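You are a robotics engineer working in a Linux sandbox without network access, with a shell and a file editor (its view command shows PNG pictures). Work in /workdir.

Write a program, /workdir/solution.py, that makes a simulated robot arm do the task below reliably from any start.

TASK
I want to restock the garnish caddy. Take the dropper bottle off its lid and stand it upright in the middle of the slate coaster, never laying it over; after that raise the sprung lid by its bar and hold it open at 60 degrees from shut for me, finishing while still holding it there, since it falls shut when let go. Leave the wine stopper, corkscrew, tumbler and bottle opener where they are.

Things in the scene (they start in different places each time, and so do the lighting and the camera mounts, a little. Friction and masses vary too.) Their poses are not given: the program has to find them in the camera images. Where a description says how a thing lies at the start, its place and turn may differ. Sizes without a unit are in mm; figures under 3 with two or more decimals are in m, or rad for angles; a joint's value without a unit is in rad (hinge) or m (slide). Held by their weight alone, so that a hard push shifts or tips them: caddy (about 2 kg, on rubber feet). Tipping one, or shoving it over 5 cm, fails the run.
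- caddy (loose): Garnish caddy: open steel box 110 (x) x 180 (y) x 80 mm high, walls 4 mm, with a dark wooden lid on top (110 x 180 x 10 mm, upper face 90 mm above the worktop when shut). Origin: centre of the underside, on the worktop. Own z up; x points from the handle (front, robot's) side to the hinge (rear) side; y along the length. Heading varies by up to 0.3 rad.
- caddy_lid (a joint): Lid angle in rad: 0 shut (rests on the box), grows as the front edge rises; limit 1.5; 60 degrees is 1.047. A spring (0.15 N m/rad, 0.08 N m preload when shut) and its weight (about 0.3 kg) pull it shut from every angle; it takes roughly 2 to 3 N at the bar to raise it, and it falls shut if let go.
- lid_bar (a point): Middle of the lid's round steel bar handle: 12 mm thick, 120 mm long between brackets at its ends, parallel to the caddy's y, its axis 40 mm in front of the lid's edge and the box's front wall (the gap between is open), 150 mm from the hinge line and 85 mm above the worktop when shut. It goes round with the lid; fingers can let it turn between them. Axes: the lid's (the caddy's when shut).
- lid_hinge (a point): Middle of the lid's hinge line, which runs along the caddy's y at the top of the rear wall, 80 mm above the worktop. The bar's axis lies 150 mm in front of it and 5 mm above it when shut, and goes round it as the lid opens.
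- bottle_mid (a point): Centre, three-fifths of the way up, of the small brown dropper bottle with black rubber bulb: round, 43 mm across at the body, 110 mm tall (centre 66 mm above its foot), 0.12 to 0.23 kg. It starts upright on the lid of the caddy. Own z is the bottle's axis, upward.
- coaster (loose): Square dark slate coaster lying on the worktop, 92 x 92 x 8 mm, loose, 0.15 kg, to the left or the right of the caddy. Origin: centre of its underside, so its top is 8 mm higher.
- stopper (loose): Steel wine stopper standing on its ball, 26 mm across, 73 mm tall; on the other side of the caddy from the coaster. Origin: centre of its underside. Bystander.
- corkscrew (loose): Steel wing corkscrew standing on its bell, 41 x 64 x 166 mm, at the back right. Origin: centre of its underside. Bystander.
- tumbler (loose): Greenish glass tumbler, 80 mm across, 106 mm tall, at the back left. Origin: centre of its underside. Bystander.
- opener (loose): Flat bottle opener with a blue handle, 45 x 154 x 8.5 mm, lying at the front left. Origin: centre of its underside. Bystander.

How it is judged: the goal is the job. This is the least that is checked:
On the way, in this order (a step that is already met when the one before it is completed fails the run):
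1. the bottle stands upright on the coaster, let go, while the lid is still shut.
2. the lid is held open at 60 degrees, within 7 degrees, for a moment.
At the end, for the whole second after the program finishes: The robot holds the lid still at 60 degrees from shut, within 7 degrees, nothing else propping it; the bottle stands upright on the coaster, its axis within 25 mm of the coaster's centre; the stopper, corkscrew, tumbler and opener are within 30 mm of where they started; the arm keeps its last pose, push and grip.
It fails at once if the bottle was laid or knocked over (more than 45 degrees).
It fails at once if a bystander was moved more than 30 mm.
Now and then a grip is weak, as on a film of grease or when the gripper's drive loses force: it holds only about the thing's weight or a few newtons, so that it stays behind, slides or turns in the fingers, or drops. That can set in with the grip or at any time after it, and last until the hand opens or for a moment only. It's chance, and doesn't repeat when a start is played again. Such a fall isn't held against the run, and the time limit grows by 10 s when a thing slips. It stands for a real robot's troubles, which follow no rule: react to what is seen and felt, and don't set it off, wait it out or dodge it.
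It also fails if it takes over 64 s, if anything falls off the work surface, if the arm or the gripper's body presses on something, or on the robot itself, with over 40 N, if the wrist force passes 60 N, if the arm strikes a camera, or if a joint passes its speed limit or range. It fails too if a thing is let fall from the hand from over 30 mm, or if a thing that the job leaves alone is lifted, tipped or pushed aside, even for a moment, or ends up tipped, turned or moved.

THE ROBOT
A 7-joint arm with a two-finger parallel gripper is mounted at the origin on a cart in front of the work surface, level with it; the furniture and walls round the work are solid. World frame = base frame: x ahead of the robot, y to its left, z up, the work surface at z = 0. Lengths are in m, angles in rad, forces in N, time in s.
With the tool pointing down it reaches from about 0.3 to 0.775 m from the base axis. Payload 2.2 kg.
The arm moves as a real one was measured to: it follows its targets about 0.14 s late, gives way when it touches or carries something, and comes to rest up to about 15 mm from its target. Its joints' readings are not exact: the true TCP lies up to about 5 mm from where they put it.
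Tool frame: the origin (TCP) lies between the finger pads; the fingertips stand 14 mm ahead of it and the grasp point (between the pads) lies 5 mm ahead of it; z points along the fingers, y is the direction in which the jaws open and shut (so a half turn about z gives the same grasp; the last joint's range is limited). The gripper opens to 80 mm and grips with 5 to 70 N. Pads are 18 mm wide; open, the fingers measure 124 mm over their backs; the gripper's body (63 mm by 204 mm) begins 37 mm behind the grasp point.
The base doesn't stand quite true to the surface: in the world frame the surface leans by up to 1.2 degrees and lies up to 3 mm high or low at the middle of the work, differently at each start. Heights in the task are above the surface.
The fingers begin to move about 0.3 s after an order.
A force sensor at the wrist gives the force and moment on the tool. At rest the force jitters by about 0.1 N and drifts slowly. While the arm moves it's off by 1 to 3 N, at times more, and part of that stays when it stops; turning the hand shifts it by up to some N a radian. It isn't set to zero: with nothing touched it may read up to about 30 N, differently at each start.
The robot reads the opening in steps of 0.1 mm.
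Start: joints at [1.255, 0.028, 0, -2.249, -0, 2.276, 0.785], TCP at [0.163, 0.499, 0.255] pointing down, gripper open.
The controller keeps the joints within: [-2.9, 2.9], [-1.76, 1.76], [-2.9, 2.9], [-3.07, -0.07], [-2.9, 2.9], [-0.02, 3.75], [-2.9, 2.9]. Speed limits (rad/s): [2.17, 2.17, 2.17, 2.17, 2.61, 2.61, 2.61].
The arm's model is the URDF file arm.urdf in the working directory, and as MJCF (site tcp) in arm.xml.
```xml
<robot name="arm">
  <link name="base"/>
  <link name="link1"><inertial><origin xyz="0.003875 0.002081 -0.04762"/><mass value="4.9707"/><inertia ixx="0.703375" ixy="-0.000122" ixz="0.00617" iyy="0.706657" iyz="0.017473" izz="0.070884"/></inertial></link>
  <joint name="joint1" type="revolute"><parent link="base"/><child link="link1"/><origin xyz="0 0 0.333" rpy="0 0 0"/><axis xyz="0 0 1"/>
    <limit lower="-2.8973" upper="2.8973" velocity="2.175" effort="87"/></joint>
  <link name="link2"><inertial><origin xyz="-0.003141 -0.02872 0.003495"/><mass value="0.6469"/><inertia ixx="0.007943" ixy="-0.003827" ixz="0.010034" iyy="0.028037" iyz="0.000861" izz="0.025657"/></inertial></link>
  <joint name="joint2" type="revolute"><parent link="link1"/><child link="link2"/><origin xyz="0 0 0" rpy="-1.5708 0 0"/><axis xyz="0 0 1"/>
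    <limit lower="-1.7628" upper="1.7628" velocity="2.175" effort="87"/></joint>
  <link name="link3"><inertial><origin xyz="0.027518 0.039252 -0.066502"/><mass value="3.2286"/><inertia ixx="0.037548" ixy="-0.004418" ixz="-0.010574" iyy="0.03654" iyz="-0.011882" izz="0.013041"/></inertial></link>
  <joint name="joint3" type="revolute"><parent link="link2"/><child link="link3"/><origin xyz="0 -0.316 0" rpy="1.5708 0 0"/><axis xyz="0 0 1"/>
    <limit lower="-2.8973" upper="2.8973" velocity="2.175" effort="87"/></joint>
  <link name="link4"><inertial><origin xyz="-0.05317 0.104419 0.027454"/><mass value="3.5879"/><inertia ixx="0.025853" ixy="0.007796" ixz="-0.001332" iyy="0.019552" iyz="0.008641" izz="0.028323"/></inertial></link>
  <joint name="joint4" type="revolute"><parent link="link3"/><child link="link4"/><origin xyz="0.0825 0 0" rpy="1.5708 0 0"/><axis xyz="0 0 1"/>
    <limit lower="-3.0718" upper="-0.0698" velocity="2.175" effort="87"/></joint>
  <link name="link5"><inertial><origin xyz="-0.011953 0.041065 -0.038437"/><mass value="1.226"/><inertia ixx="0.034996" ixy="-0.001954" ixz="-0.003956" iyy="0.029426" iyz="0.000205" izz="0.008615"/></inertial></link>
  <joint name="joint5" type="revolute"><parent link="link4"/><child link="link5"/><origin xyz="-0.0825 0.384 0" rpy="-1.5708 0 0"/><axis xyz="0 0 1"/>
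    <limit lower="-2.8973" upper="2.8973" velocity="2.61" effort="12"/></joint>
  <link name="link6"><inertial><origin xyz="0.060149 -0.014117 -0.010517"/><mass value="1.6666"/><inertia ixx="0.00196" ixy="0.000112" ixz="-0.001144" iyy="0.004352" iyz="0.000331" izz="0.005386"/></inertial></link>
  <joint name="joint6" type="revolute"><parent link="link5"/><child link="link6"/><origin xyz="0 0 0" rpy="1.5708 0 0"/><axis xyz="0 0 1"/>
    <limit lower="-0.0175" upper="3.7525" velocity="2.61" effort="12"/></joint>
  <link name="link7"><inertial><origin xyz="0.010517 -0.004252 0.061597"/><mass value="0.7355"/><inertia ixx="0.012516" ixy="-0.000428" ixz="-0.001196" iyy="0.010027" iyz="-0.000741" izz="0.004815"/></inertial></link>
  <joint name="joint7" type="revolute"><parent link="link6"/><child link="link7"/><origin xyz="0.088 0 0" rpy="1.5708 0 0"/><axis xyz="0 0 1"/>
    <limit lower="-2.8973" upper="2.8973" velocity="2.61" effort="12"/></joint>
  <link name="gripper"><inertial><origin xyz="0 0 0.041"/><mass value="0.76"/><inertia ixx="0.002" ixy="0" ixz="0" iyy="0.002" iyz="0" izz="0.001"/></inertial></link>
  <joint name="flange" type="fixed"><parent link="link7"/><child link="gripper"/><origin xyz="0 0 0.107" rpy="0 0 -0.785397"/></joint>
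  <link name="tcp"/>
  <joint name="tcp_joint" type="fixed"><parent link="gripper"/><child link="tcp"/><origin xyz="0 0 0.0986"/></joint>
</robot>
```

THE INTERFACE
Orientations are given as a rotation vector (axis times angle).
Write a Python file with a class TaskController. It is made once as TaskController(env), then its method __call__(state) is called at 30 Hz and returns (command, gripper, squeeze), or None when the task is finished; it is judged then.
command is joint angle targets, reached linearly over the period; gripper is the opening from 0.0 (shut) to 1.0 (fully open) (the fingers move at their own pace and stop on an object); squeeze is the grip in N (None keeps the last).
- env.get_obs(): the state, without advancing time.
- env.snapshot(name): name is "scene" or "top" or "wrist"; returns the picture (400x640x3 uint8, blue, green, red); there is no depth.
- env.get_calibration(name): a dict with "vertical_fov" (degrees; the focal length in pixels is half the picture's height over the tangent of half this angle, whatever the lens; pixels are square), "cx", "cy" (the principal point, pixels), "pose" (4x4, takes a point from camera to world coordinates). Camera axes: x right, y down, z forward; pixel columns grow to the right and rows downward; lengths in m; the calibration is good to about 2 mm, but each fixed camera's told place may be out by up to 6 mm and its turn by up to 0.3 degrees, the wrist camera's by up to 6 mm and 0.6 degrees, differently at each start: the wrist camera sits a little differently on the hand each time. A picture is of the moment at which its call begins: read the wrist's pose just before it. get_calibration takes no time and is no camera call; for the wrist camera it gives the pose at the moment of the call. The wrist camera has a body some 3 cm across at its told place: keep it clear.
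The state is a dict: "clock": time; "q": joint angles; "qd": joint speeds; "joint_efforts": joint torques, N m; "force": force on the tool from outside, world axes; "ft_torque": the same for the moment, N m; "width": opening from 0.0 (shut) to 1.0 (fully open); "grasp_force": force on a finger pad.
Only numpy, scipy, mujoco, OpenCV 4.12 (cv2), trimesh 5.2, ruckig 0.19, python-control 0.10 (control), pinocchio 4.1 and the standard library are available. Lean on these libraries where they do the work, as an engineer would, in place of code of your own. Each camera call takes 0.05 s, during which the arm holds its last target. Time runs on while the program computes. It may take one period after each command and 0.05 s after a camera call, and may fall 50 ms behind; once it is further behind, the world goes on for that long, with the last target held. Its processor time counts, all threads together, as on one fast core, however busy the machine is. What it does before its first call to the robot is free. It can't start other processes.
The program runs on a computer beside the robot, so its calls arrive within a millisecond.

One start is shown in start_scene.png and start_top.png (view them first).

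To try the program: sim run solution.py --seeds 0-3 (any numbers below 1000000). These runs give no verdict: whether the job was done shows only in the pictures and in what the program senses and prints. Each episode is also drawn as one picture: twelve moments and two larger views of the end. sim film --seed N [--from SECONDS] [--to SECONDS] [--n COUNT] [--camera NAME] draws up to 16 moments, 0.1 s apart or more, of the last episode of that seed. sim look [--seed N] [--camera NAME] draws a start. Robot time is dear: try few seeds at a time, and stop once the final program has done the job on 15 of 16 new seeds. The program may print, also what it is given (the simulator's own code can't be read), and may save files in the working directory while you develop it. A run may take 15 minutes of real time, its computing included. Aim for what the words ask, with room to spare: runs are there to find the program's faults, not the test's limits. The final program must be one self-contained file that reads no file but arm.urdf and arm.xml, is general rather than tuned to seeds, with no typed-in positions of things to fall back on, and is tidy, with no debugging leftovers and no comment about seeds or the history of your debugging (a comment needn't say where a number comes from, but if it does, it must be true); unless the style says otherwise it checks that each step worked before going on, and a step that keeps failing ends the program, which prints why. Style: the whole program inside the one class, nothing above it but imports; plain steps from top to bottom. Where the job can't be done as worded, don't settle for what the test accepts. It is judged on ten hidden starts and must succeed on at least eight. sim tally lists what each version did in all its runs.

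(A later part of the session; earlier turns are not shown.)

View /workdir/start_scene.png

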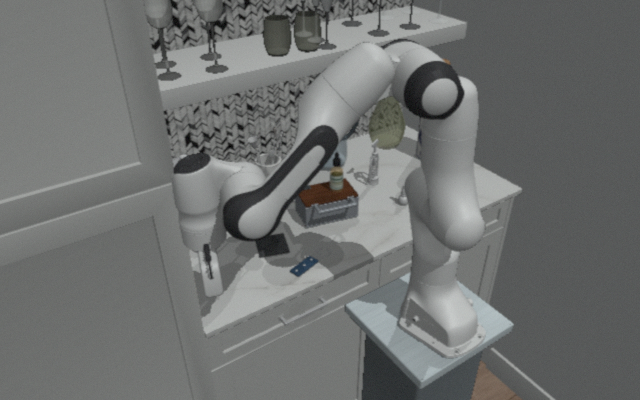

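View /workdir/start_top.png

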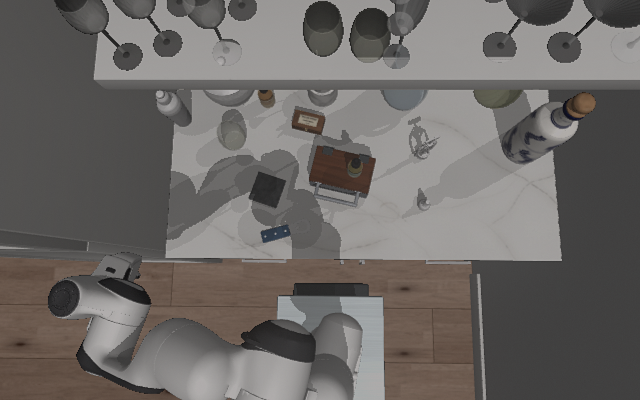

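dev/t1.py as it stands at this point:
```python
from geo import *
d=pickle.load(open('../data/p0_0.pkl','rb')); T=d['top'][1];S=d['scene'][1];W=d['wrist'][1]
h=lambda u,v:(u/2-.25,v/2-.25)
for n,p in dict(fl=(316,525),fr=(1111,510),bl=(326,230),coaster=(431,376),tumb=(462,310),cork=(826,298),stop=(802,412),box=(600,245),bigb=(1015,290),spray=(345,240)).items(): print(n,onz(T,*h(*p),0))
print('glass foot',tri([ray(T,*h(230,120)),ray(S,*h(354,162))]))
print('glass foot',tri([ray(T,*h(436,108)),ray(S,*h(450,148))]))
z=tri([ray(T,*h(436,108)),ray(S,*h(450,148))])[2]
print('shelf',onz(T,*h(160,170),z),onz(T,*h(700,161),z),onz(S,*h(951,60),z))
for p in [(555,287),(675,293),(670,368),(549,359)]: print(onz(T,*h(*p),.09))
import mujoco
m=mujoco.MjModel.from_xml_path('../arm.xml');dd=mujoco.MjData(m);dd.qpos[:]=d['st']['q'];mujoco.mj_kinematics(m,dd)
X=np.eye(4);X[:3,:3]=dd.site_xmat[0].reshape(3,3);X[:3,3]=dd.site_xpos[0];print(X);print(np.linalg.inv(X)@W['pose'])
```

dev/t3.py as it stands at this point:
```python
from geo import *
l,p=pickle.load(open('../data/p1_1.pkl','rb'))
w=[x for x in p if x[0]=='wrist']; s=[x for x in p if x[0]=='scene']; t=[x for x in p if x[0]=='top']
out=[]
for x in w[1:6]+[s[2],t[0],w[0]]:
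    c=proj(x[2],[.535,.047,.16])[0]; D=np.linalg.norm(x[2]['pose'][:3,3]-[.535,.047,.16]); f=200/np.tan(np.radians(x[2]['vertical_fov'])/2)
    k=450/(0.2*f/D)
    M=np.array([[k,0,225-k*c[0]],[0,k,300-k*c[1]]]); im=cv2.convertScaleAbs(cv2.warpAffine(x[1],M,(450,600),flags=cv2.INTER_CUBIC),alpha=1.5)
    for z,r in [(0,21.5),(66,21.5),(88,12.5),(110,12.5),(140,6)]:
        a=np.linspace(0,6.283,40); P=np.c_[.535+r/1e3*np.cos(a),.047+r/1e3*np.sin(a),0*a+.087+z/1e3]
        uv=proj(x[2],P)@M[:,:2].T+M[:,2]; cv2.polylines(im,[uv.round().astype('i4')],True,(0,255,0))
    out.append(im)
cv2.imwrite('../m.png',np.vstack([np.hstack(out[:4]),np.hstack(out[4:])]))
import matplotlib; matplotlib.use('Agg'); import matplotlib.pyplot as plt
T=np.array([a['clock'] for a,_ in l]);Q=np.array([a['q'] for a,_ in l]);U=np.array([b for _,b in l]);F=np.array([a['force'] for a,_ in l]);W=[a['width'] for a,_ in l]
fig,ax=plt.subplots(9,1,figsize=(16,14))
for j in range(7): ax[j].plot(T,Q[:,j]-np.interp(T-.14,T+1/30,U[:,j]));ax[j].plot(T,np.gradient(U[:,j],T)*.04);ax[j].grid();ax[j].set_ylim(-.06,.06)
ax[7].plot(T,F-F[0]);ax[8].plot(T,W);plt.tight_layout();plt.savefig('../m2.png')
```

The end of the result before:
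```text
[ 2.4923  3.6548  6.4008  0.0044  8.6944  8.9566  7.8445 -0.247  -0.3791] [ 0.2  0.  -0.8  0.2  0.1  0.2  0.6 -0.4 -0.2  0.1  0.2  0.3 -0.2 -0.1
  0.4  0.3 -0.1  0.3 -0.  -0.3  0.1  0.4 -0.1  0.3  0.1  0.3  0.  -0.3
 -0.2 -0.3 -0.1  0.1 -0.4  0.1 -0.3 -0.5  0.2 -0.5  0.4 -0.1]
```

```bash
cd /workdir; cat > solution.py <<'E'
import itertools
from collections import deque
from types import SimpleNamespace

import cv2
import mujoco
import numpy as np
from scipy.optimize import least_squares
from scipy.spatial.transform import Rotation


class TaskController:
    """Stands the dropper bottle on the coaster, then holds the caddy's lid open.

    job() is the plan. It and every step that moves the robot are generators
    that yield once per control period. Units are m, rad, N and s.
    """

    # The things.
    LID_SIZE = (0.110, 0.180, 0.010)
    LID_TOP = 0.090
    HINGE_TO_BAR = (0.150, 0.005)       # in front of the hinge, above it
    OPEN_ANGLE = np.radians(60)
    COASTER_SIZE = (0.092, 0.092, 0.008)
    BOTTLE_HEIGHT = 0.110               # to the top of the cap; the bulb stands above it
    CAP_RADIUS = 0.0125
    CAP_GRIP = 0.007                    # grasp point below the top of the cap

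    # The room: the part of the worktop in reach, and the cabinet to its left.
    WORK_X = (0.27, 0.68)
    WORK_Y = (-0.50, 0.49)
    CABINET_Y = 0.51

    # The robot.
    DT = 1 / 30
    UP = np.array([0.0, 0.0, 1.0])
    LEAN = np.radians(15)               # keeps the wrist back from the shelf
    GRASP_POINT = 0.005                 # ahead of the TCP
    FULL_OPENING = 0.080
    JOINT_STEP = 0.7 * DT * np.array([2.17] * 4 + [2.61] * 3)
    TRIES = 4

    def __init__(self, env):
        self.env = env
        self.model = mujoco.MjModel.from_xml_path("arm.xml")
        self.data = mujoco.MjData(self.model)
        self.state = env.get_obs()
        self.q = np.array(self.state["q"])
        self.pos, self.rot = self.grasp_pose(self.q)    # where the hand is meant to be
        self.recent = deque([(self.pos, self.rot)], maxlen=6)
        self.trim = np.zeros(6)
        self.forces = deque(maxlen=4)
        self.opening, self.squeeze = self.FULL_OPENING, 20.0
        self.mount_fix = np.eye(4)
        self.steps = self.job()

    def __call__(self, state):
        self.state = state
        self.forces.append(np.array(state["force"]))
        try:
            next(self.steps)
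        except StopIteration:
            return None
        except RuntimeError as why:
            print(f"Stopped: {why}")
            return None
        return self.q, self.opening / self.FULL_OPENING, self.squeeze

    # ------------------------------------------------------------------ the plan

    def job(self):
        # 1. Calibrate the wrist camera on the fingers; find things roughly from above.
        self.calibrate_wrist_camera()
        top = self.picture("top")
        lid = self.search_lid(top)
        coaster = self.search_coaster(top, lid)
        bottle = self.search_bottle(top, lid[:3], 0.11)

        # 2. Draw back from the cabinet and take a closer look at the coaster's side.
        yield from self.move(self.pos * [0.8, 0.75, 1.2], self.rot)
        views = [top]
        for y in (coaster[1] * 0.7, (coaster[1] + lid[1]) * 0.25):
            views.append((yield from self.look_down([0.47, y, 0.0], 0.43)))
        coaster = self.measure_coaster(views[1], coaster)
        corkscrew = np.array([9.0, 9.0])

        # 3. Stand the bottle on the coaster.
        for attempt in range(self.TRIES + 1):
            cap = yield from self.measure_bottle(bottle)
            if np.linalg.norm(cap[:2] - coaster[:2]) < 0.015:
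                break
            if attempt == self.TRIES:
                raise RuntimeError("the bottle could not be stood on the coaster")
            bottle = yield from self.move_bottle(cap, coaster, corkscrew)

        # 4. Raise the lid by its bar and keep holding it.
        for attempt in range(self.TRIES):
            lid = yield from self.measure_lid(lid)
            if (yield from self.grip_bar(lid)) and (yield from self.raise_lid(lid)):
                print("Done: the bottle is on the coaster and the lid is held open.")
                return
            yield from self.leave_bar()
        raise RuntimeError("the lid's bar could not be held")

    # ---------------------------------------------------------------- the bottle

    def measure_bottle(self, foot):
        """Looks straight down on the bottle; returns the middle of its cap's top."""
        cap = foot + self.BOTTLE_HEIGHT * self.UP
        for _ in range(3):
            view = yield from self.look_down(cap, 0.155)
            cap, seen = self.fit_cap(view, cap)
            print("cap", cap, seen, view.eye)
            if seen and np.linalg.norm(cap[:2] - view.eye[:2]) < 0.02:
                return cap
        raise RuntimeError("the bottle is not standing where it was expected")

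    def move_bottle(self, cap, coaster, corkscrew):
        """One try at carrying the bottle; returns where its foot should now be."""
        hang = (self.BOTTLE_HEIGHT - self.CAP_GRIP) * self.UP
        grip = cap - self.CAP_GRIP * self.UP
        self.opening = 0.060
        yield from self.move(grip + 0.05 * self.UP, self.rot)
        yield from self.move(grip, self.rot, speed=0.08)
        yield from self.settle()
        yield from self.close(30.0)
        print("grip", self.width(), self.state["grasp_force"])

        def lost():
            return abs(self.width() - 2 * self.CAP_RADIUS) > 0.005

        carry_height = 0.125 + hang[2]
        rot = self.hand(0.0)
        target = coaster[:3] + hang
        path = [([*grip[:2], carry_height], self.rot, 0.12),
                ([*target[:2], carry_height], rot, 0.30),
                (target + 0.018 * self.UP, rot, 0.20)]
        for pos, rot, speed in path:
            if (yield from self.move(pos, rot, speed, until=lost)):
                print("lost", self.state["clock"])
                break
        else:
            yield from self.settle()
            yield from self.touch_down(0.035)
        foot = self.grasp_pose()[0] - hang
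        yield from self.open(0.055)
        yield from self.move(self.pos + 0.06 * self.UP, self.rot)
        return foot

    def touch_down(self, depth):
        """Lowers the hand until what it holds is borne from below."""
        hanging = self.force()
        for _ in range(int(depth / (0.02 * self.DT))):
            yield from self.step(self.pos - 0.02 * self.DT * self.UP, self.rot)
            if (self.force() - hanging)[2] > 3.0:
                self.hold_here()
                return True
        return False

    # ------------------------------------------------------------------- the lid

    def measure_lid(self, lid):
        """Hovers over the bar; returns the shut lid's middle (x, y, z) and heading."""
        self.opening = 0.034
        hover = self.bar_at(lid, 0.0) + [0.02, 0.0, 0.13]
        yield from self.move([*self.pos[:2], max(self.pos[2], 0.24)], self.rot)
        yield from self.move(hover, self.bar_hand(lid, 0.0))
        yield from self.wait(0.3)
        view = self.picture("wrist")
        lid, share = self.fit_slab(view, self.redness(view), self.LID_SIZE, lid, (40, 10, 4), True)
        print("lid", lid, share)
        return lid

    def grip_bar(self, lid):
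        rot = self.bar_hand(lid, 0.0)
        grip = self.bar_at(lid, 0.0) + 0.002 * rot[:, 2]
        yield from self.move(grip - 0.035 * rot[:, 2], rot)
        yield from self.settle()
        yield from self.move(grip, rot, speed=0.06)
        yield from self.settle()
        self.no_load = self.force()
        yield from self.close(15.0, along=self.UP)
        print("bar", self.width(), self.force() - self.no_load)
        return self.holds_bar()

    def raise_lid(self, lid):
        """Steers the bar round the hinge, giving way to any force across its path."""
        seat = self.grasp_pose()[0] - self.bar_at(lid, 0.0)
        for share in itertools.chain(self.ramp(3.5), np.ones(30)):
            angle = share * self.OPEN_ANGLE
            bar = self.bar_at(lid, angle)
            along = self.bar_at(lid, angle + 1e-3) - bar
            yield from self.step(bar + seat, self.bar_hand(lid, angle), along / np.linalg.norm(along))
            if not self.holds_bar():
                return False
        yield from self.wait(0.5)
        print("end", self.grasp_pose()[0] - self.pos, self.force() - self.no_load, self.width())
        self.picture("wrist"); self.picture("scene"); self.picture("top")
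        return self.holds_bar()

    def leave_bar(self):
        yield from self.open(0.034)
        yield from self.move(self.pos - 0.05 * self.rot[:, 2], self.rot)

    def holds_bar(self):
        return 0.007 < self.width() < 0.017

    def bar_at(self, lid, angle):
        turn = Rotation.from_euler("z", lid[3])
        hinge = lid[:3] + turn.apply([self.LID_SIZE[0] / 2, 0.0, -self.LID_SIZE[2]])
        arm = [-self.HINGE_TO_BAR[0], 0.0, self.HINGE_TO_BAR[1]]
        return hinge + (turn * Rotation.from_euler("y", angle)).apply(arm)

    def bar_hand(self, lid, angle):
        """Jaws across the bar, leaning further as it rises so that it rests on a finger."""
        return self.hand(lid[3], self.LEAN + angle / 4, spin=-np.pi / 2)

    # -------------------------------------------------------------------- motion

    def hand(self, yaw, lean=LEAN, spin=0.0):
        """Fingers down and leaning towards yaw; with no spin the camera is on that side."""
        down = Rotation.from_euler("ZYX", [yaw, -lean, np.pi])
        return (down * Rotation.from_euler("z", spin)).as_matrix()

    def grasp_pose(self, q=None):
        self.data.qpos[:] = self.state["q"] if q is None else q
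        mujoco.mj_kinematics(self.model, self.data)
        rot = self.data.site_xmat[0].reshape(3, 3).copy()
        return self.data.site_xpos[0] + self.GRASP_POINT * rot[:, 2], rot

    def pose_error(self, pos, rot, q=None):
        now_pos, now_rot = self.grasp_pose(q)
        return np.r_[pos - now_pos, Rotation.from_matrix(rot @ now_rot.T).as_rotvec()]

    def width(self):
        return self.state["width"] * self.FULL_OPENING

    def force(self):
        return np.mean(self.forces, axis=0)

    def step(self, pos, rot, along=None):
        """One period towards a pose. A slow trim takes out the arm's sag and friction.

        With `along`, position is held in that direction only and force is relieved across it.
        """
        error = self.pose_error(*self.recent[0])
        if along is not None:
            push = self.force() - self.no_load
            push -= along * (push @ along)
            error[:3] = along * (error[:3] @ along) + 0.0006 * (push - np.clip(push, -0.7, 0.7))
        limit = np.repeat([0.025, 0.08], 3)
        self.trim = np.clip(self.trim + 2.0 * self.DT * error, -limit, limit)
        self.pos, self.rot = np.array(pos, float), rot
        self.recent.append((self.pos, rot))
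        self.solve_joints(self.pos + self.trim[:3], Rotation.from_rotvec(self.trim[3:]).as_matrix() @ rot)
        yield

    def solve_joints(self, pos, rot):
        """Damped least squares, with the spare freedom keeping the arm in its upright plane."""
        q, jac = self.q.copy(), np.zeros((6, 7))
        for _ in range(2):
            error = self.pose_error(pos, rot, q)
            mujoco.mj_comPos(self.model, self.data)
            mujoco.mj_jacSite(self.model, self.data, jac[:3], jac[3:], 0)
            inverse = jac.T @ np.linalg.inv(jac @ jac.T + 1e-4 * np.eye(6))
            relax = -0.02 * q * [0, 0, 1, 0, 1, 0, 0]
            q += inverse @ (error - jac @ relax) + relax
        low, high = self.model.jnt_range.T
        change = np.clip(q, low + 0.06, high - 0.06) - self.q
        self.q = self.q + change / max(1.0, np.max(np.abs(change) / self.JOINT_STEP))

    def ramp(self, duration):
        count = int(np.ceil(duration / self.DT))
        return (1 - np.cos(np.pi * np.arange(1, count + 1) / count)) / 2

    def move(self, pos, rot, speed=0.25, until=None):
        """A straight move; returns True if `until` cut it short."""
        start_pos, start_rot = self.pos, self.rot
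        travel = np.array(pos) - start_pos
        turn = Rotation.from_matrix(rot @ start_rot.T).as_rotvec()
        distance = np.linalg.norm(travel)
        duration = max(distance / speed, np.sqrt(distance * 5), np.linalg.norm(turn) / 0.9, self.DT)
        for share in self.ramp(duration):
            if until and until():
                return True
            yield from self.step(start_pos + share * travel,
                                 Rotation.from_rotvec(share * turn).as_matrix() @ start_rot)
        return False

    def wait(self, duration):
        for _ in range(round(duration / self.DT)):
            yield

    def settle(self):
        """Trims the pose until the hand has stayed on it for a moment."""
        steady = 0
        for _ in range(round(1.5 / self.DT)):
            yield from self.step(self.pos, self.rot)
            steady = steady + 1 if np.linalg.norm(self.pose_error(self.pos, self.rot)[:3]) < 0.0015 else 0
            if steady > 5:
                break

    def hold_here(self):
        """Makes the place the hand has reached the place it is meant to be."""
        self.pos = self.grasp_pose()[0]
        self.recent.extend([(self.pos, self.rot)] * self.recent.maxlen)

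    def close(self, squeeze, along=None):
        self.opening, self.squeeze = 0.0, squeeze
        widths = deque(maxlen=5)
        for tick in range(round(2.0 / self.DT)):
            yield from self.step(self.pos, self.rot, along)
            widths.append(self.width())
            if tick * self.DT > 0.55 and np.ptp(widths) < 0.0003:
                break

    def open(self, opening):
        self.opening = opening
        for _ in range(round(2.0 / self.DT)):
            yield from self.step(self.pos, self.rot)
            if self.width() > opening - 0.003:
                return
        raise RuntimeError("the fingers do not open")

    def look_down(self, point, height):
        """Brings the wrist camera to a height above a point and takes a picture."""
        rot = self.hand(0.0)
        now_pos, now_rot = self.grasp_pose()
        lens = now_rot.T @ (self.camera_pose("wrist")[:3, 3] - now_pos)
        yield from self.move(point + height * self.UP - rot @ lens, rot)
        yield from self.wait(0.35)
        return self.picture("wrist")

    # -------------------------------------------------------------------- vision

    def camera_pose(self, name):
        pose = np.array(self.env.get_calibration(name)["pose"])
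        return pose @ self.mount_fix if name == "wrist" else pose

    def picture(self, name):
        """A picture, scaled so that its bright parts are white, and the camera that took it."""
        calibration, pose = self.env.get_calibration(name), self.camera_pose(name)
        image = self.env.snapshot(name).astype(np.float32)
        sample = image[::8, ::8].reshape(-1, 3)
        level = sample.min(axis=1)
        image /= np.median(sample[level >= np.percentile(level, 75)], axis=0)
        focal = image.shape[0] / 2 / np.tan(np.radians(calibration["vertical_fov"]) / 2)
        return SimpleNamespace(image=image, focal=focal, eye=pose[:3, 3], axes=pose[:3, :3],
                               centre=np.array([calibration["cx"], calibration["cy"]]))

    @staticmethod
    def project(view, points):
        local = (points - view.eye) @ view.axes
        return view.centre + view.focal * local[..., :2] / local[..., 2:]

    @staticmethod
    def sample(feature, pixels):
        return cv2.remap(feature, pixels.astype(np.float32), None, cv2.INTER_LINEAR,
                         borderMode=cv2.BORDER_REPLICATE)

    @staticmethod
    def redness(view):
        blue, green, red = cv2.split(view.image)
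        return (red - green) / (red + green + blue + 0.15)

    @staticmethod
    def yellowness(view):
        blue, green, red = cv2.split(view.image)
        return np.minimum(green - blue, 2 * green - blue - red) / (red + green + blue + 0.15)

    @staticmethod
    def darkness(view):
        blue, green, red = cv2.split(view.image)
        return -np.log(np.maximum(np.maximum(blue, green), red) + 0.05)

    def plan_view(self, view, feature, z, cell=0.003):
        """The feature resampled on a level grid over the worktop, and the grid's points."""
        x, y = np.meshgrid(np.arange(*self.WORK_X, cell), np.arange(*self.WORK_Y, cell), indexing="ij")
        grid = np.dstack([x, y, np.full_like(x, z)])
        return self.sample(feature, self.project(view, grid)), grid

    @staticmethod
    def rectangle(size, heading):
        """Corners, anticlockwise from above, about the middle."""
        corners = np.array([[1, 1, 0], [-1, 1, 0], [-1, -1, 0], [1, -1, 0]]) * size / 2
        return Rotation.from_euler("z", heading).apply(corners)

    def search_rectangle(self, view, feature, size, z, headings, contrast, avoid=None):
        """The (x, y, z, heading) at which the feature falls off all round a rectangle."""
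        cell, border = 0.003, 45
        plan, grid = self.plan_view(view, feature, z, cell)
        padded = np.pad(plan, border, mode="edge")
        allowed = 1.0 if avoid is None else np.linalg.norm(grid[..., :2] - avoid[:2], axis=2) > 0.10

        def shifted(offset):
            row, col = np.round(offset[:2] / cell).astype(int) + border
            return padded[row:row + plan.shape[0], col:col + plan.shape[1]]

        best, found = 0.0, None
        for heading in headings:
            corners = self.rectangle(size, heading)
            score = 0.0
            for a, b in zip(corners, np.roll(corners, -1, axis=0)):
                out = 0.005 * (a + b) / np.linalg.norm(a + b)
                for point in np.linspace(a, b, 10)[1:-1]:
                    score += np.clip(shifted(point - out) - shifted(point + out), -contrast, contrast)
            score = score * allowed / (32 * contrast)
            if score.max() > best:
                best, found = score.max(), np.r_[grid.reshape(-1, 3)[score.argmax()], heading]
        return found, best

    def search_lid(self, view):
        lid, score = self.search_rectangle(view, self.redness(view), self.LID_SIZE, self.LID_TOP,
                                           np.arange(-0.5, 0.51, 0.05), 0.08)
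        self.dbg = score
        if score < 0.5:
            raise RuntimeError("the caddy's lid is not in the top picture")
        return lid

    def search_coaster(self, view, lid):
        coaster, score = self.search_rectangle(view, self.darkness(view), self.COASTER_SIZE,
                                               self.COASTER_SIZE[2], np.arange(0, np.pi / 2, 0.1), 0.25, lid)
        self.dbg = score
        if score < 0.6:
            raise RuntimeError("the coaster is not in the top picture")
        return coaster

    def search_bottle(self, view, near, radius):
        """Roughly where the bottle's foot is, by its yellow contents, at the height of `near`."""
        plan, grid = self.plan_view(view, self.yellowness(view), near[2] + 0.05)
        score = cv2.GaussianBlur(np.clip(plan, 0.0, 0.1), None, 6)
        score *= np.linalg.norm(grid[..., :2] - near[:2], axis=2) < radius
        self.dbg = score.max()
        if score.max() < 0.008:
            raise RuntimeError("the bottle is not in the picture")
        return np.r_[grid.reshape(-1, 3)[score.argmax(), :2], near[2]]

    def fit_outline(self, feature, outline, params, reaches):
        """Fits outline(params), short pixel segments running anticlockwise round a thing,
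        to where the feature falls off. Returns the parameters and the share that fits."""
        for reach in reaches:
            segments = outline(params)
            middle, run = segments.mean(axis=1), segments[:, 1] - segments[:, 0]
            normal = run[:, ::-1] * [-1, 1] / np.linalg.norm(run, axis=1, keepdims=True)
            offsets = np.arange(-reach - 1, reach + 1.1, 0.25)
            profile = self.sample(feature, middle[:, None] + normal[:, None] * offsets[:, None])
            profile = cv2.GaussianBlur(profile, (9, 1), 2)
            edge = middle + normal * offsets[4:-4][np.argmax(profile[:, 1:-7] - profile[:, 7:-1], axis=1), None]
            fit = least_squares(lambda p: np.sum((outline(p).mean(axis=1) - edge) * normal, axis=1),
                                params, loss="cauchy", f_scale=max(0.5, reach / 8), x_scale="jac", max_nfev=15)
            params = fit.x
        return params, np.mean(np.abs(fit.fun) < 1.2)

    @staticmethod
    def segments(edges, count):
        """Cuts straight edges into short segments, leaving out their ends."""
        points = np.linspace(edges[:, 0], edges[:, 1], count + 3, axis=1)[:, 1:-1]
        return np.stack([points[:, :-1], points[:, 1:]], axis=2).reshape(-1, 2, 3)

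    def fit_slab(self, view, feature, size, pose, reaches, free_height):
        """Fits the silhouette of a level slab; pose is its top's middle and its heading."""
        def outline(p):
            corners = self.rectangle(size, p[3])
            edges = np.stack([corners, np.roll(corners, -1, axis=0)], axis=1)
            middle = np.r_[p[:2], p[2] if free_height else pose[2]]
            out = edges.mean(axis=1)
            edges[np.sum((view.eye - middle - out) * out, axis=1) > 0, :, 2] -= size[2]
            return self.project(view, middle + self.segments(edges, 24))
        return self.fit_outline(feature, outline, pose, reaches)

    def measure_coaster(self, view, coaster):
        coaster, share = self.fit_slab(view, self.darkness(view), self.COASTER_SIZE, coaster, (14, 6, 3), False)
        print("coaster", coaster, share)
        return coaster

    def fit_cap(self, view, cap):
        """Fits the black cap's rim, seen from above; its size gives its height."""
        foot = self.search_bottle(view, cap - self.BOTTLE_HEIGHT * self.UP, 0.05)
        turn = np.linspace(0, 2 * np.pi, 49)
        rim = self.CAP_RADIUS * np.c_[np.cos(turn), np.sin(turn), 0 * turn]
        rim = np.stack([rim[:-1], rim[1:]], axis=1)
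        cap, share = self.fit_outline(self.darkness(view), lambda p: self.project(view, p + rim),
                                      foot + self.BOTTLE_HEIGHT * self.UP, (14, 6, 3))
        return cap, share

    def calibrate_wrist_camera(self):
        """Corrects the camera's place on the hand from the outline of the black finger pads."""
        view = self.picture("wrist")
        pos, rot = self.grasp_pose()
        # Edges of a pad that the camera sees: across the pad, out from its face, from the grasp point.
        edges = 1e-3 * np.array([[[8.7, 0, 4.7], [8.7, 9, 4.7]], [[8.7, 9, 4.7], [8.7, 9, -9.3]],
                                 [[8.7, 7.8, -9.3], [-8.7, 7.8, -9.3]], [[-8.7, 7.8, -9.3], [-8.7, 0, -9.3]]])
        right = self.segments(edges + [0, self.width() / 2, 0], 10)[:, ::-1]
        pads = pos + np.concatenate([right, right[:, ::-1] * [1, -1, 1]]) @ rot.T

        def outline(p):
            axes = view.axes @ Rotation.from_euler("z", p[3]).as_matrix()
            moved = SimpleNamespace(**{**vars(view), "eye": view.eye + view.axes @ p[:3], "axes": axes})
            return self.project(moved, pads)

        fix, share = self.fit_outline(self.darkness(view), outline, np.zeros(4), (24, 12, 6, 3))
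        self.dbg = (rot.T @ view.axes @ fix[:3] * 1e3, fix[3], share)
        if share < 0.6 or np.linalg.norm(fix[:3]) > 0.015:
            raise RuntimeError("the wrist camera does not see the fingers where they should be")
        self.mount_fix[:3, :3] = Rotation.from_euler("z", fix[3]).as_matrix()
        self.mount_fix[:3, 3] = fix[:3]
E
cat > dev/off.py <<'E'
import sys,os,pickle,cv2,numpy as np,time
os.chdir('/workdir'); sys.path.insert(0,'/workdir')
from solution import TaskController as TC
np.set_printoptions(precision=4,suppress=True,linewidth=200)
d0=pickle.load(open('data/p0_0.pkl','rb'))
class Env:
    def __init__(s): s.p={n:d0[n] for n in ('top','wrist','scene')}; s.st=d0['st']
    def get_obs(s): return s.st
    def get_calibration(s,n): return s.p[n][1]
    def snapshot(s,n): return s.p[n][0]
E
cat > dev/t6.py <<'E'
from off import *
e=Env(); A=[]
for s in range(10,26):
    e.p['wrist']=(cv2.imread(f'looks/wrist_{s}.png'),d0['wrist'][1]); c=TC(e); t=time.process_time()
    try: c.calibrate_wrist_camera()
    except RuntimeError as x: print(x)
    print(s,c.dbg,time.process_time()-t); A.append(c.dbg[0])
print(np.mean(A,0),np.std(A,0))
out=[]
for s in range(10,58):
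    im=cv2.imread(f'looks/top_{s}.png'); e.p['top']=(im,d0['top'][1]); t=time.process_time()
    v=c.picture('top'); l=c.search_lid(v); a=c.dbg; k=c.search_coaster(v,l); b=c.dbg; bo=c.search_bottle(v,l[:3],.11)
    print(s,l,k,bo,np.array([a,b,c.dbg,time.process_time()-t]))
    im=im.copy()
    for p,z in ((l,c.LID_SIZE),(k,c.COASTER_SIZE)): cv2.polylines(im,[c.project(v,p[:3]+c.rectangle(z,p[3])).round().astype('i4')],True,(0,255,0))
    cv2.circle(im,tuple(c.project(v,bo+[0,0,.11]).round().astype(int)),1,(255,255,0),-1)
    out.append(im[80:270,170:490])
cv2.imwrite('m.png',np.vstack([np.hstack(out[i:i+6]) for i in range(0,48,6)]))
l,p=pickle.load(open('data/p1_1.pkl','rb'))
e=Env();c=TC(e);c.calibrate_wrist_camera();print(c.dbg)
for i,x in enumerate([x for x in p if x[0]=='wrist']):
    e.p['wrist']=x[1:3]; v=c.picture('wrist')
    print(i,c.fit_slab(v,c.redness(v),c.LID_SIZE,np.array([.536,.061,.09,-.1]),(30,10,4),True))
    if i in(1,2): print(c.fit_cap(v,np.array([.535,.05,.2])))
    if i<3: c.measure_coaster(v,np.array([.4815,.344,.008,.75]))
E
cd dev; OMP_NUM_THREADS=1 python3 t6.py
```

View /workdir/m.png

```text
10 (array([ 3.958 ,  3.397 , -1.2251]), np.float64(0.004675256916417963), np.float64(1.0)) 0.021282738999999995
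11 (array([ 5.0189, -2.1353, -0.3573]), np.float64(-0.006328665630492543), np.float64(1.0)) 0.020510760000000017
12 (array([-1.8608, -0.1444,  5.0527]), np.float64(-0.0006162737142922839), np.float64(1.0)) 0.016362587999999956
13 (array([ 0.526 , -3.4764,  4.0507]), np.float64(-0.004939432537839664), np.float64(0.9875)) 0.016749407999999966
14 (array([ 2.7924, -1.9017,  2.6469]), np.float64(0.0011022566525765976), np.float64(1.0)) 0.017774139999999994
the wrist camera does not see the fingers where they should be
15 (array([ 4.0881,  1.0153, -1.5485]), np.float64(-0.005443611535249024), np.float64(0.5125)) 0.02767821699999995
16 (array([ 0.1822, -1.3037,  7.6397]), np.float64(0.006451698805002221), np.float64(0.65)) 0.03203590300000003
17 (array([-3.2988,  0.3669,  4.9864]), np.float64(-0.008202412132300869), np.float64(1.0)) 0.02196028900000002
18 (array([ 3.4564, -1.481 ,  5.7005]), np.float64(-0.0037897583236232517), np.float64(0.925)) 0.019176978999999927
19 (array([2.0354, 2.3462, 1.5552]), np.float64(-0.0065696501435372244), np.float64(1.0)) 0.015660261000000064
20 (array([-0.2687, -0.6064,  3.7238]), np.float64(0.004106884026359158), np.float64(1.0)) 0.014994551000000023
21 (array([-1.4803, -0.5249,  2.7533]), np.float64(-0.002937506244741521), np.float64(1.0)) 0.017448617
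22 (array([ 2.8001, -0.9559, -0.4439]), np.float64(0.0037984834483114995), np.float64(1.0)) 0.02010718999999994
23 (array([ 1.1354, -1.1468,  6.3045]), np.float64(-0.005983380681712403), np.float64(1.0)) 0.01750740399999995
24 (array([-3.892 ,  4.1714, -0.8415]), np.float64(0.00516860443351885), np.float64(1.0)) 0.01691363400000001
25 (array([2.9028, 3.4437, 2.1673]), np.float64(0.007651422444377019), np.float64(1.0)) 0.019494628999999986
[1.131  0.0665 2.6353] [2.6293 2.157  2.8151]
10 [0.504 0.016 0.09  0.15 ] [0.489 0.271 0.008 0.5  ] [0.477 0.055 0.09 ] [0.795  1.     0.0154 0.0796]
11 [0.474 0.094 0.09  0.05 ] [0.462 0.364 0.008 0.2  ] [0.477 0.1   0.09 ] [0.9148 1.     0.0283 0.0724]
12 [ 0.495  0.121  0.09  -0.05 ] [0.528 0.373 0.008 1.3  ] [0.471 0.16  0.09 ] [0.8696 1.     0.0273 0.0702]
13 [ 0.534  0.103  0.09  -0.05 ] [0.375 0.31  0.008 0.5  ] [0.522 0.112 0.09 ] [0.9144 1.     0.0164 0.0698]
14 [ 0.501 -0.008  0.09   0.25 ] [0.405 0.244 0.008 0.7  ] [ 0.492 -0.032  0.09 ] [0.9041 1.     0.0254 0.0692]
15 [ 0.504  0.133  0.09  -0.45 ] [0.489 0.37  0.008 0.9  ] [0.498 0.091 0.09 ] [0.9251 1.     0.0172 0.0782]
16 [ 0.492 -0.116  0.09   0.1  ] [0.465 0.277 0.008 0.2  ] [ 0.498 -0.08   0.09 ] [0.9197 1.     0.027  0.0774]
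17 [ 0.543 -0.113  0.09  -0.1  ] [0.447 0.28  0.008 0.4  ] [ 0.531 -0.119  0.09 ] [0.8877 1.     0.0172 0.0742]
18 [ 0.525  0.001  0.09  -0.15 ] [0.435 0.292 0.008 0.2  ] [ 0.528 -0.035  0.09 ] [0.8904 1.     0.0281 0.0686]
19 [ 0.522  0.067  0.09  -0.15 ] [0.321 0.334 0.008 1.2  ] [0.507 0.058 0.09 ] [0.8122 1.     0.0169 0.0691]
20 [ 0.516 -0.056  0.09   0.15 ] [ 0.327 -0.293  0.008  0.3  ] [ 0.522 -0.041  0.09 ] [0.8934 1.     0.024  0.071 ]
21 [ 0.468  0.121  0.09  -0.45 ] [ 0.312 -0.362  0.008  0.5  ] [0.465 0.112 0.09 ] [0.8447 0.8691 0.0122 0.0632]
22 [ 0.462 -0.158  0.09  -0.4  ] [0.405 0.301 0.008 1.   ] [ 0.456 -0.182  0.09 ] [0.8987 1.     0.0246 0.0717]
23 [ 0.498 -0.059  0.09  -0.5  ] [0.417 0.259 0.008 1.2  ] [ 0.489 -0.083  0.09 ] [0.9023 1.     0.0222 0.0718]
24 [ 0.516 -0.095  0.09   0.15 ] [ 0.537 -0.359  0.008  0.4  ] [ 0.501 -0.059  0.09 ] [0.9356 1.     0.0299 0.0735]
25 [ 0.48  -0.104  0.09   0.1  ] [ 0.339 -0.29   0.008  0.8  ] [ 0.489 -0.113  0.09 ] [0.8451 1.     0.0136 0.0734]
26 [0.501 0.076 0.09  0.1  ] [0.51  0.319 0.008 0.1  ] [0.483 0.106 0.09 ] [0.8887 1.     0.0201 0.0668]
27 [ 0.522 -0.068  0.09  -0.2  ] [0.471 0.256 0.008 1.2  ] [ 0.516 -0.101  0.09 ] [0.8744 1.     0.0252 0.0657]
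28 [ 0.519  0.187  0.09  -0.1  ] [0.351 0.391 0.008 1.3  ] [0.522 0.208 0.09 ] [0.9015 1.     0.0281 0.0662]
29 [ 0.48  -0.086  0.09   0.05 ] [0.423 0.355 0.008 0.9  ] [ 0.465 -0.083  0.09 ] [0.9046 1.     0.0245 0.0668]
30 [ 0.495 -0.101  0.09  -0.2  ] [ 0.438 -0.29   0.008  0.6  ] [ 0.471 -0.143  0.09 ] [0.8752 1.     0.0277 0.0654]
31 [ 0.504 -0.092  0.09  -0.45 ] [0.525 0.199 0.008 1.2  ] [ 0.501 -0.113  0.09 ] [0.8893 1.     0.0244 0.0676]
32 [ 0.522 -0.041  0.09  -0.2  ] [ 0.525 -0.281  0.008  0.   ] [ 0.522 -0.017  0.09 ] [0.9156 1.     0.0307 0.0662]
33 [0.495 0.031 0.09  0.05 ] [0.339 0.169 0.008 0.7  ] [0.504 0.052 0.09 ] [0.8717 1.     0.033  0.0663]
34 [0.513 0.16  0.09  0.15 ] [ 0.492 -0.368  0.008  0.5  ] [0.507 0.196 0.09 ] [0.9058 1.     0.0103 0.067 ]
35 [ 0.492 -0.107  0.09  -0.3  ] [ 0.372 -0.314  0.008  0.3  ] [ 0.501 -0.11   0.09 ] [0.8276 1.     0.012  0.068 ]
36 [ 0.495 -0.113  0.09  -0.25 ] [0.45  0.193 0.008 0.6  ] [ 0.489 -0.074  0.09 ] [0.904  1.     0.0145 0.0675]
37 [ 0.483  0.037  0.09  -0.15 ] [ 0.429 -0.401  0.008  1.   ] [0.474 0.052 0.09 ] [0.93   1.     0.03   0.0663]
38 [ 0.507 -0.089  0.09  -0.   ] [0.501 0.19  0.008 0.   ] [ 0.498 -0.083  0.09 ] [0.8925 1.     0.0181 0.0663]
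39 [ 0.519  0.049  0.09  -0.2  ] [ 0.516 -0.263  0.008  0.7  ] [0.507 0.091 0.09 ] [0.8972 1.     0.0264 0.0667]
40 [ 0.468  0.055  0.09  -0.45 ] [ 0.441 -0.32   0.008  0.6  ] [0.462 0.049 0.09 ] [0.897  1.     0.0148 0.0671]
41 [ 0.468 -0.014  0.09   0.3  ] [0.462 0.358 0.008 0.8  ] [0.462 0.022 0.09 ] [0.7031 1.     0.0085 0.0672]
42 [ 0.495 -0.092  0.09  -0.4  ] [ 0.393 -0.317  0.008  0.   ] [ 0.516 -0.041  0.09 ] [0.7026 1.     0.0133 0.0663]
43 [ 0.504 -0.104  0.09  -0.15 ] [ 0.438 -0.386  0.008  0.9  ] [ 0.51  -0.131  0.09 ] [0.9288 1.     0.0198 0.0665]
44 [ 0.501 -0.14   0.09   0.45 ] [ 0.405 -0.317  0.008  0.4  ] [ 0.48  -0.116  0.09 ] [0.9316 1.     0.029  0.0665]
45 [ 0.495 -0.071  0.09  -0.25 ] [0.519 0.244 0.008 0.   ] [ 0.495 -0.11   0.09 ] [0.9414 1.     0.03   0.0672]
46 [0.531 0.031 0.09  0.25 ] [ 0.441 -0.317  0.008  0.   ] [ 0.54  -0.008  0.09 ] [0.9208 1.     0.0248 0.0666]
47 [0.519 0.07  0.09  0.15 ] [0.531 0.352 0.008 0.5  ] [0.525 0.073 0.09 ] [0.9069 1.     0.0268 0.0819]
48 [ 0.474 -0.089  0.09  -0.   ] [ 0.435 -0.332  0.008  0.1  ] [ 0.456 -0.047  0.09 ] [0.8935 1.     0.0277 0.0738]
49 [0.51  0.091 0.09  0.25 ] [0.363 0.253 0.008 0.3  ] [0.507 0.067 0.09 ] [0.8658 1.     0.0158 0.072 ]
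50 [ 0.543 -0.014  0.09   0.1  ] [0.519 0.331 0.008 0.   ] [ 0.54 -0.02  0.09] [0.8919 1.     0.0272 0.0714]
51 [ 0.522 -0.047  0.09  -0.   ] [0.438 0.271 0.008 1.4  ] [ 0.507 -0.089  0.09 ] [0.8895 1.     0.026  0.0687]
52 [ 0.471  0.127  0.09  -0.15 ] [0.522 0.367 0.008 0.   ] [0.468 0.088 0.09 ] [0.9268 1.     0.026  0.0719]
53 [0.492 0.055 0.09  0.4  ] [ 0.426 -0.299  0.008  0.2  ] [0.48  0.031 0.09 ] [0.932  1.     0.0293 0.0715]
54 [ 0.498  0.052  0.09  -0.15 ] [0.48  0.247 0.008 1.2  ] [0.474 0.028 0.09 ] [0.757  1.     0.012  0.0723]
55 [0.492 0.094 0.09  0.25 ] [ 0.405 -0.26   0.008  1.3  ] [0.486 0.088 0.09 ] [0.9263 1.     0.0304 0.0709]
56 [ 0.516 -0.035  0.09   0.25 ] [ 0.42  -0.353  0.008  0.3  ] [ 0.525 -0.035  0.09 ] [0.9232 1.     0.0266 0.071 ]
57 [ 0.489  0.025  0.09  -0.35 ] [ 0.507 -0.215  0.008  0.1  ] [0.495 0.031 0.09 ] [0.9229 1.     0.0317 0.0723]
(array([2.4773, 3.7125, 2.4779]), np.float64(0.004388773498573368), np.float64(1.0))
0 (array([ 0.5422,  0.0487,  0.0831, -0.1012]), np.float64(0.6875))
coaster [   0.4865    0.3306 2177.0099    0.7211] 0.6979166666666666
1 (array([ 0.5402,  0.0521,  0.0828, -0.1083]), np.float64(0.9375))
(array([0.5343, 0.0427, 0.2111]), np.float64(0.6041666666666666))
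coaster [    0.4863     0.3322 -1420.5638     0.7231] 0.75
2 (array([ 0.5401,  0.0518,  0.0842, -0.108 ]), np.float64(1.0))
(array([0.5462, 0.0426, 0.2177]), np.float64(0.5))
coaster [ 0.4869  0.3321 13.322   0.7207] 0.7395833333333334
3 (array([ 0.5429,  0.053 ,  0.0833, -0.106 ]), np.float64(0.6875))
4 (array([ 0.5419,  0.0534,  0.0842, -0.1058]), np.float64(0.75))
5 (array([ 0.5458,  0.0531,  0.085 , -0.1085]), np.float64(0.8125))
6 (array([ 0.5458,  0.053 ,  0.085 , -0.107 ]), np.float64(0.8125))
```

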